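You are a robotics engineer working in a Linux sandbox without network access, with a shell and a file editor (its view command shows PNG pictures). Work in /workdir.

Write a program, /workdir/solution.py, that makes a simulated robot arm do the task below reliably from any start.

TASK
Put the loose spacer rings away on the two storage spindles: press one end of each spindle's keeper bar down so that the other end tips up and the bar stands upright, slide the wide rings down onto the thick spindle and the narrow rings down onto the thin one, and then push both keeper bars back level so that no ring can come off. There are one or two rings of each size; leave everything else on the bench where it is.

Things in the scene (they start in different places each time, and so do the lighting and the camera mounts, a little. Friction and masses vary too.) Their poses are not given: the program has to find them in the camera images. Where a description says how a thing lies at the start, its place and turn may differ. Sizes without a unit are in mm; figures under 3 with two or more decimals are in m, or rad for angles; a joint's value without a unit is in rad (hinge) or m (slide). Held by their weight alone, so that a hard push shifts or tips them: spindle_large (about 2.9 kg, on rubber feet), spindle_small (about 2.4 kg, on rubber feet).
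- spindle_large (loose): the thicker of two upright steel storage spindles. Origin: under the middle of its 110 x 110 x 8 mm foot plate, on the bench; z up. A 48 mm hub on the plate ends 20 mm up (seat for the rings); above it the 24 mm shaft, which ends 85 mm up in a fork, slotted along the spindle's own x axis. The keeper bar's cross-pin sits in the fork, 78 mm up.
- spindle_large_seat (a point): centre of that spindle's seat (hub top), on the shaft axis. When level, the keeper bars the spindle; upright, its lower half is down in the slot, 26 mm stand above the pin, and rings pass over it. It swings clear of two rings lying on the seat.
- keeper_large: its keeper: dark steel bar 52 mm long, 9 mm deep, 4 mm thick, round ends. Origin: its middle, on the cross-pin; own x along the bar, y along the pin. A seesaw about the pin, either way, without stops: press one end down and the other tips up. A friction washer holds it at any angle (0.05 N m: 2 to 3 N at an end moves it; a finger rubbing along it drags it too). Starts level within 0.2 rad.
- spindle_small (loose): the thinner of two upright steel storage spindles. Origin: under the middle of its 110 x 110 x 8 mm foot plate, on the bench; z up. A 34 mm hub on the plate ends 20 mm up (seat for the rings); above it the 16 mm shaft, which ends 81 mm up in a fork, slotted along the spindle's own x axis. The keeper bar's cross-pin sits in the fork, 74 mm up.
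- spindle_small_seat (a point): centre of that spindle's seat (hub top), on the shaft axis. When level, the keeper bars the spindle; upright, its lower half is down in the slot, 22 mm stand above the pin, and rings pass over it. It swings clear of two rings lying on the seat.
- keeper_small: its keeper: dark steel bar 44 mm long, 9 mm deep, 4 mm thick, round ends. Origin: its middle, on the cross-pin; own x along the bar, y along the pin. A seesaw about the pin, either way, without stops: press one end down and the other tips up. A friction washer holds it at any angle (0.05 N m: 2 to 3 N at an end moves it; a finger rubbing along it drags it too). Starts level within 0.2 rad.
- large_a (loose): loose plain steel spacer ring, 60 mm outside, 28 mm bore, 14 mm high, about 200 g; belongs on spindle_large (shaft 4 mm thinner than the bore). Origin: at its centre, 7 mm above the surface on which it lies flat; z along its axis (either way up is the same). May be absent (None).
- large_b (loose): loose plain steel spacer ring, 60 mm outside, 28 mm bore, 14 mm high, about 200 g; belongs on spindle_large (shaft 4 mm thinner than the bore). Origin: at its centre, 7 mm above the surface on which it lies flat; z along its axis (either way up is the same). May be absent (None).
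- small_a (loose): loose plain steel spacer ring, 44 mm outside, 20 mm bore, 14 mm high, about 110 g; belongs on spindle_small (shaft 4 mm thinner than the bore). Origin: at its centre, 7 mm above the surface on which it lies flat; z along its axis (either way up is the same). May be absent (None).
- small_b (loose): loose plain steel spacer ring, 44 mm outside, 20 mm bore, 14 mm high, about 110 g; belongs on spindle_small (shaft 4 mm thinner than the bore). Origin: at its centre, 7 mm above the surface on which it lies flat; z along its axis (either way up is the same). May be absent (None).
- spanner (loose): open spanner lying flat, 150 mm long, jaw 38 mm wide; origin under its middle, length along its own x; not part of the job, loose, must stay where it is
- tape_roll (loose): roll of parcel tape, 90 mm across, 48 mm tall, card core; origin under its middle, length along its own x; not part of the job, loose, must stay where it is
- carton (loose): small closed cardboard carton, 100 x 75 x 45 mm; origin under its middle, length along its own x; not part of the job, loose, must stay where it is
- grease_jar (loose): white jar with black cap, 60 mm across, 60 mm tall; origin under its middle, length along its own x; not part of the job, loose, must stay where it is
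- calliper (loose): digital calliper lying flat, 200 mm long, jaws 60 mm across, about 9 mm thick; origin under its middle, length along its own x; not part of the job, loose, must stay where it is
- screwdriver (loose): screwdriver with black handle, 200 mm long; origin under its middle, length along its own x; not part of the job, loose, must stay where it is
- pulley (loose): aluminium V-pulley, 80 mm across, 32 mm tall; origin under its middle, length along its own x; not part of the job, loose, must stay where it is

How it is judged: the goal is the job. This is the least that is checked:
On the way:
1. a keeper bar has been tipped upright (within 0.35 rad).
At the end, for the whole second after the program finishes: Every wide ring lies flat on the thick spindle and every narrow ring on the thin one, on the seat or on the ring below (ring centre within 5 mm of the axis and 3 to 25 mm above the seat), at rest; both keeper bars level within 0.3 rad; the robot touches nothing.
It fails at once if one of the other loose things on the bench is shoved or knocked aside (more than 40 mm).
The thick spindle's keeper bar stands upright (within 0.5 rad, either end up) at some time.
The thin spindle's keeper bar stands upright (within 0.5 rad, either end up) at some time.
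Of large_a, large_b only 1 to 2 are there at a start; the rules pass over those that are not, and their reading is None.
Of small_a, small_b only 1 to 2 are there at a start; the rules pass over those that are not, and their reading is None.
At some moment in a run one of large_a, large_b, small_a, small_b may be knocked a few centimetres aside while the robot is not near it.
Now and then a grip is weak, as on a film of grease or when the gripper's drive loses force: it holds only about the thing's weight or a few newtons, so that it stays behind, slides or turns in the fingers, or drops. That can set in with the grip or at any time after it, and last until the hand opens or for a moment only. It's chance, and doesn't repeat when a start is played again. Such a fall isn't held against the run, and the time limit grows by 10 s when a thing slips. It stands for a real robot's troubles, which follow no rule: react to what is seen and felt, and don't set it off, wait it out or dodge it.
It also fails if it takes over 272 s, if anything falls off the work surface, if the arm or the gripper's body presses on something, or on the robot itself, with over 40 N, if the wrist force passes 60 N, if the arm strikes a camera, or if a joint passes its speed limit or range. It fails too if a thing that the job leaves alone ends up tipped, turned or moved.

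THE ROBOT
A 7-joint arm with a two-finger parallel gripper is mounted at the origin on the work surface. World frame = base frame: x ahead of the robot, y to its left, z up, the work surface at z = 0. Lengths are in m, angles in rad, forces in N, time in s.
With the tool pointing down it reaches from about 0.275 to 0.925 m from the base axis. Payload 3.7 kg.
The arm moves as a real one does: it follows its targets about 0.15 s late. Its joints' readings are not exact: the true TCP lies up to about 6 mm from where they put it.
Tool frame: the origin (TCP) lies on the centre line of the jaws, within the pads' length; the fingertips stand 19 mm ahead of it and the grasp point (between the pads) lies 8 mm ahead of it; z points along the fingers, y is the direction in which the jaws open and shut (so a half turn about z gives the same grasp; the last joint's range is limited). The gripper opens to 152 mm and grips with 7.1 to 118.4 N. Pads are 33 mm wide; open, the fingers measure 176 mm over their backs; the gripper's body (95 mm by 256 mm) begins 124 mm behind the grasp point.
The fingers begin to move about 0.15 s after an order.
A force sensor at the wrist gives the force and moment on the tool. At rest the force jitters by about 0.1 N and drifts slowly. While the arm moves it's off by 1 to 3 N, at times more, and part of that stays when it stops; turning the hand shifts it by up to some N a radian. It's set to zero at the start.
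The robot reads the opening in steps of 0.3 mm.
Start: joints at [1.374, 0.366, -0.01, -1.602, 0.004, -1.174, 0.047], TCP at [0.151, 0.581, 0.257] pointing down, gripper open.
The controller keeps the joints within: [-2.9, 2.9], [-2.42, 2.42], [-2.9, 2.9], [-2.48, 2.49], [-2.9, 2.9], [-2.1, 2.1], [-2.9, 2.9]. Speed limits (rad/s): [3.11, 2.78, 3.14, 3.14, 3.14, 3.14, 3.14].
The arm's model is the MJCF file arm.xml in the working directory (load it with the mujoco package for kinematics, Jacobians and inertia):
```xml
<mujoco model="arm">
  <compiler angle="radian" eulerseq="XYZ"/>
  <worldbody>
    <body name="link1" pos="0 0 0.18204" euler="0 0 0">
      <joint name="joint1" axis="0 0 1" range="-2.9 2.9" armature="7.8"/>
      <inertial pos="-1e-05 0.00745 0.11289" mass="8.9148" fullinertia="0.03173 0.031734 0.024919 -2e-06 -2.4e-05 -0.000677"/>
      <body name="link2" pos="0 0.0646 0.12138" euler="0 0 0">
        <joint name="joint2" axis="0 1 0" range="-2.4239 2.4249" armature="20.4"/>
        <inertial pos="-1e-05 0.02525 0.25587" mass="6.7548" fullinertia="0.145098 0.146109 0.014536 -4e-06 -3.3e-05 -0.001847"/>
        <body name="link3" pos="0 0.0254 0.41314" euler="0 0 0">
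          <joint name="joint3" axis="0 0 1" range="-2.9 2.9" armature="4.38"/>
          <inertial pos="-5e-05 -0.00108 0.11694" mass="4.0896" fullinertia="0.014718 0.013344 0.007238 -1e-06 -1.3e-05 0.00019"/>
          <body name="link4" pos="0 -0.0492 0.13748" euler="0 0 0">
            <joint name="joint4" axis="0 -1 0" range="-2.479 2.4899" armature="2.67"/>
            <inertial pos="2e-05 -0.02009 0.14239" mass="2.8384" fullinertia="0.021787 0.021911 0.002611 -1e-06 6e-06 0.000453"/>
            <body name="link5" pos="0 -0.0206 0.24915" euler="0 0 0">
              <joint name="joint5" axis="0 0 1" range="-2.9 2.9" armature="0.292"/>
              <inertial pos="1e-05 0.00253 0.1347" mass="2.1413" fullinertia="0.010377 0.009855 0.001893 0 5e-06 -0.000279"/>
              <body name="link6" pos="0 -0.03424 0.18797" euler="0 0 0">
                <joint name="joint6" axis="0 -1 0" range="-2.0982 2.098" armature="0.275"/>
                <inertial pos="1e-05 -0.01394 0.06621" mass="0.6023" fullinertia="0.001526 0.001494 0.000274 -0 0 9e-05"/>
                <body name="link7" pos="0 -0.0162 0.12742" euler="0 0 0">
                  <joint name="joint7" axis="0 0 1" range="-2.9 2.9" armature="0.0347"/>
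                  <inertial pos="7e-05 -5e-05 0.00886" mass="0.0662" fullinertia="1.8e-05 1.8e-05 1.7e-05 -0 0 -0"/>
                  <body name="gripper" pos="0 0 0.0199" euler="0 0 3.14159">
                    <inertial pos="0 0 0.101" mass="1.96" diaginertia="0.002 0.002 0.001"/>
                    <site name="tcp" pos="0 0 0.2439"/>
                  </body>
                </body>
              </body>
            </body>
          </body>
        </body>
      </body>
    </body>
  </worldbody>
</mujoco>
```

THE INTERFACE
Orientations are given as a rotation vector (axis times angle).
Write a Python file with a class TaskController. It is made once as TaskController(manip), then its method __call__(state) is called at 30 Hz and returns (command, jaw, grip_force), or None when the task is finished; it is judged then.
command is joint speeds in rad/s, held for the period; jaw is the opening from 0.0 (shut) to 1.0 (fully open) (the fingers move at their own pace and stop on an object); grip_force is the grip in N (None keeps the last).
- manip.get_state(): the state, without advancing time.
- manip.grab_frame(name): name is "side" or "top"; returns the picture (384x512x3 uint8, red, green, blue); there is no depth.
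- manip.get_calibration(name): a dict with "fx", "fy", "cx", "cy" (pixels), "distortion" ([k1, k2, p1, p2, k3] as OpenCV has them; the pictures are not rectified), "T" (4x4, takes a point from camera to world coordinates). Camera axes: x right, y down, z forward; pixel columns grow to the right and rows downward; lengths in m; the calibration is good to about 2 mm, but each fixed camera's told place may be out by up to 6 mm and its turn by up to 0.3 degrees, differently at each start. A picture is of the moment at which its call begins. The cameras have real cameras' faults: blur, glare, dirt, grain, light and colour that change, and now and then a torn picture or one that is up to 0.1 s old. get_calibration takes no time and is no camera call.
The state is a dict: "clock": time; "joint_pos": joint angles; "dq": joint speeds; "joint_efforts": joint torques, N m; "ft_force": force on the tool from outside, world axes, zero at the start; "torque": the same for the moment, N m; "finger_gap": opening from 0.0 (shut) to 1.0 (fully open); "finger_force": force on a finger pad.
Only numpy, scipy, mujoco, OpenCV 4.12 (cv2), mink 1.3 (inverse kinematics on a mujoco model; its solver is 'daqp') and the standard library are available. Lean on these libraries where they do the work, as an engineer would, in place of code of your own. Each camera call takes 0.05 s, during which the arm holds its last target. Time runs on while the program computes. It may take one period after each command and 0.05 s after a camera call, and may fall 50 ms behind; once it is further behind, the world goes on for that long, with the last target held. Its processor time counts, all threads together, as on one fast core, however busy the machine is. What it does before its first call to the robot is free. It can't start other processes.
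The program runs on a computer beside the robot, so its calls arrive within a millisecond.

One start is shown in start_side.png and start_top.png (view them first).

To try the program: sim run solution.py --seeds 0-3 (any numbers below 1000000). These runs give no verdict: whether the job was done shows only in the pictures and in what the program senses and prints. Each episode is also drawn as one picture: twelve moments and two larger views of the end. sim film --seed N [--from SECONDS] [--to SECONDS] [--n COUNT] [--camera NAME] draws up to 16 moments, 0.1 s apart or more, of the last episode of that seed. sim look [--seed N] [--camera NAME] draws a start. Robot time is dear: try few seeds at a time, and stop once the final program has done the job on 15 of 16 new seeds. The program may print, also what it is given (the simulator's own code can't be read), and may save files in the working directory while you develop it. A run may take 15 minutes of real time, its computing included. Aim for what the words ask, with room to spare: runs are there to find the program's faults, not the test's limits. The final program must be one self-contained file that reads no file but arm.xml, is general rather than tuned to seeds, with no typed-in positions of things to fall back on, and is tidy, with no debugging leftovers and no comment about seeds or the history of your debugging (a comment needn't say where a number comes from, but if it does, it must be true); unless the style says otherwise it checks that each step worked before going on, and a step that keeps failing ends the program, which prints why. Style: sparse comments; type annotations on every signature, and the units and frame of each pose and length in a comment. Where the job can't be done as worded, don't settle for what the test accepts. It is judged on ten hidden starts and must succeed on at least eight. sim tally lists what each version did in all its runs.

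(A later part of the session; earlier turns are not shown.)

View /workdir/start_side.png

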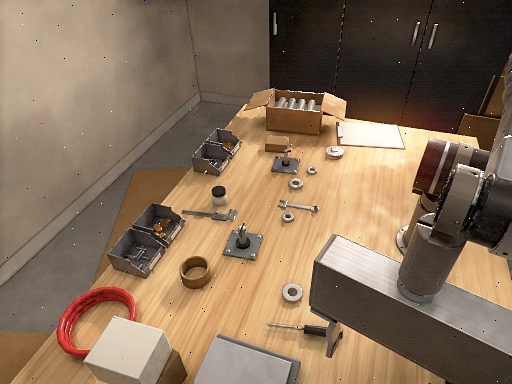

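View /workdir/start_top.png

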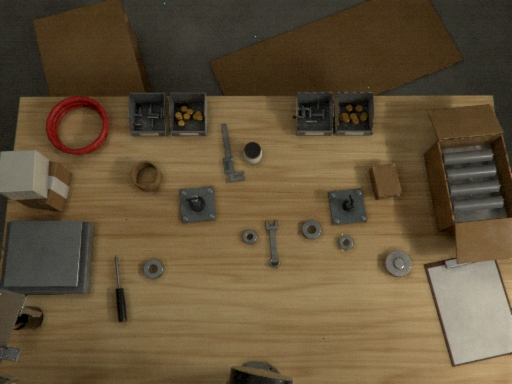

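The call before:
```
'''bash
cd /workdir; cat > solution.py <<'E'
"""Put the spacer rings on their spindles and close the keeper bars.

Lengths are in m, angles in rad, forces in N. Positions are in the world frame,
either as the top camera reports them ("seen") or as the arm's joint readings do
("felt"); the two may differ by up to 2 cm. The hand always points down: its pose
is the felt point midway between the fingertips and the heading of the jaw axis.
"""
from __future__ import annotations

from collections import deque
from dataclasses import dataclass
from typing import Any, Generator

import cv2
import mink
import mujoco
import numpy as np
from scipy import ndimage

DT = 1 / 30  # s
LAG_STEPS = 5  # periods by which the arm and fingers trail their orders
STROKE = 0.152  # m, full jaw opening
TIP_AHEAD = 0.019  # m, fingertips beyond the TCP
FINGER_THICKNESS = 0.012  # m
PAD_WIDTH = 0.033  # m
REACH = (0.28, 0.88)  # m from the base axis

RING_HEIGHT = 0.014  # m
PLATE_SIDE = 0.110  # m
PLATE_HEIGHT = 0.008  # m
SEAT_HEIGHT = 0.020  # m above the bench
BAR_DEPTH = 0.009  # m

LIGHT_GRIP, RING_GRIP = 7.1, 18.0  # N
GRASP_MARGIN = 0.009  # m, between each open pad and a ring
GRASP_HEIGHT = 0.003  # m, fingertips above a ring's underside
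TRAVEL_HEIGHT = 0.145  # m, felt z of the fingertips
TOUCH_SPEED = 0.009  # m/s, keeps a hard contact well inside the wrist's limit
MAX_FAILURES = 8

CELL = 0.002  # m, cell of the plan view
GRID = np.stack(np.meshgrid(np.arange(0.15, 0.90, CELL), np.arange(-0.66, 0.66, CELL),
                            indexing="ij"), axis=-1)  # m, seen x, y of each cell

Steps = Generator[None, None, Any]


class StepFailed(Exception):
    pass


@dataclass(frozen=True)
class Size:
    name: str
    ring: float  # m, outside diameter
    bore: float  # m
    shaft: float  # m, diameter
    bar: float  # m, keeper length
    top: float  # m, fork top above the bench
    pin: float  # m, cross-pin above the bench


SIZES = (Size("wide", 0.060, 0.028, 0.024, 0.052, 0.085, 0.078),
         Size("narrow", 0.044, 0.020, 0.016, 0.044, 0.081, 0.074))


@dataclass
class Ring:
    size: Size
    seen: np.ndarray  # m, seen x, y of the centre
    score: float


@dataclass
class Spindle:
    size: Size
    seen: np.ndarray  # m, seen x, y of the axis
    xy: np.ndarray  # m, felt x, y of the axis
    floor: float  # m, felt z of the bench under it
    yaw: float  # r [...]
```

View /workdir/o0.png

View /workdir/o1.png

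```text
30
d/s0.pkl 2 [('w', 0.96), ('n', 0.96), ('n', 0.94)] 3 0.62
d/s1.pkl 2 [('w', 0.97), ('w', 0.96), ('n', 0.96), ('n', 0.92)] 4 0.67
d/s194466.pkl 2 [('w', 0.95), ('n', 0.95), ('n', 0.94), ('w', 0.93)] 4 0.63
d/s195880.pkl 2 [('w', 0.95), ('n', 0.95), ('n', 0.93)] 3 0.75
d/s197919.pkl 2 [('w', 0.96), ('n', 0.95)] 2 0.69
d/s200246.pkl 2 [('w', 0.97), ('n', 0.95)] 2 0.65
d/s200564.pkl 2 [('w', 0.97), ('w', 0.96), ('n', 0.96), ('n', 0.95)] 4 0.61
d/s200690.pkl 2 [('w', 0.97), ('n', 0.94)] 2 0.68
d/s201430.pkl 2 [('w', 0.96), ('n', 0.95)] 2 0.59
d/s203221.pkl 2 [('w', 0.94), ('n', 0.92), ('n', 0.92), ('w', 0.84)] 4 0.65
d/s204029.pkl 2 [('w', 0.96), ('n', 0.96), ('n', 0.95)] 3 0.7
d/s206094.pkl 2 [('w', 0.98), ('w', 0.97), ('n', 0.96), ('n', 0.96)] 4 0.67
d/s206626.pkl 2 [('w', 0.96), ('w', 0.94), ('n', 0.91)] 3 0.67
d/s206638.pkl 2 [('w', 0.94), ('n', 0.94)] 2 0.71
d/s207141.pkl 2 [('w', 0.95), ('w', 0.95), ('n', 0.95)] 3 0.69
d/s207597.pkl 2 [('w', 0.97), ('w', 0.96), ('n', 0.96), ('n', 0.96)] 4 0.7
d/s208358.pkl 2 [('w', 0.96), ('n', 0.92)] 2 0.66
d/s209076.pkl 2 [('w', 0.97), ('n', 0.96), ('n', 0.95), ('w', 0.89)] 4 0.7
d/s210118.pkl 2 [('n', 0.93), ('w', 0.92), ('n', 0.89)] 3 0.65
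d/s211212.pkl 2 [('w', 0.96), ('n', 0.96), ('n', 0.95)] 3 0.59
d/s211248.pkl 2 [('w', 0.97), ('n', 0.96)] 2 0.69
d/s211948.pkl 2 [('w', 0.96), ('n', 0.96), ('n', 0.94)] 3 0.67
d/s212607.pkl 2 [('w', 0.97), ('w', 0.97), ('n', 0.95)] 3 0.7
d/s213674.pkl 2 [('n', 0.96), ('w', 0.95), ('n', 0.94), ('w', 0.92)] 4 0.75
d/s216883.pkl 2 [('w', 0.97), ('n', 0.95)] 2 0.67
d/s217191.pkl 2 [('w', 0.97), ('n', 0.96)] 2 0.7
d/s217893.pkl 2 [('w', 0.96), ('n', 0.96), ('n', 0.94)] 3 0.67
d/s220719.pkl 2 [('w', 0.97), ('n', 0.96), ('w', 0.95)] 3 0.68
d/s221135.pkl 2 [('w', 0.97), ('w', 0.95), ('n', 0.95)] 3 0.67
d/s223364.pkl 2 [('w', 0.95), ('n', 0.92), ('n', 0.89)] 3 0.61
d/s223539.pkl 2 [('w', 0.97), ('w', 0.96), ('n', 0.93)] 3 0.73
d/s226687.pkl 2 [('w', 0.96), ('w', 0.96), ('n', 0.94)] 3 0.66
d/s229844.pkl 2 [('w', 0.96), ('n', 0.94), ('w', 0.89)] 3 0.61
d/s232763.pkl 2 [('n', 0.96), ('w', 0.94), ('n', 0.92)] 3 0.74
d/s232814.pkl 2 [('w', 0.96), ('n', 0.96), ('n', 0.95)] 3 0.66
d/s233064.pkl 2 [('w', 0.97), ('w', 0.97), ('n', 0.96), ('n', 0.96)] 4 0.63
d/s233139.pkl 2 [('w', 0.97), ('n', 0.95), ('n', 0.94)] 3 0.57
d/s234015.pkl 2 [('w', 0.97), ('n', 0.96)] 2 0.71
d/s235044.pkl 2 [('w', 0.96), ('n', 0.94)] 2 0.66
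d/s235159.pkl 2 [('w', 0.96), ('n', 0.95), ('n', 0.95)] 3 0.71
d/s235736.pkl 2 [('w', 0.97), ('n', 0.95), ('n', 0.93)] 3 0.66
d/s235745.pkl 2 [('w', 0.94), ('n', 0.92)] 2 0.67
  ret = _var(a, axis=axis, dtype=dtype, out=out, ddof=ddof,
  arrmean = um.true_divide(arrmean, div, out=arrmean,
  ret = ret.dtype.type(ret / rcount)
```

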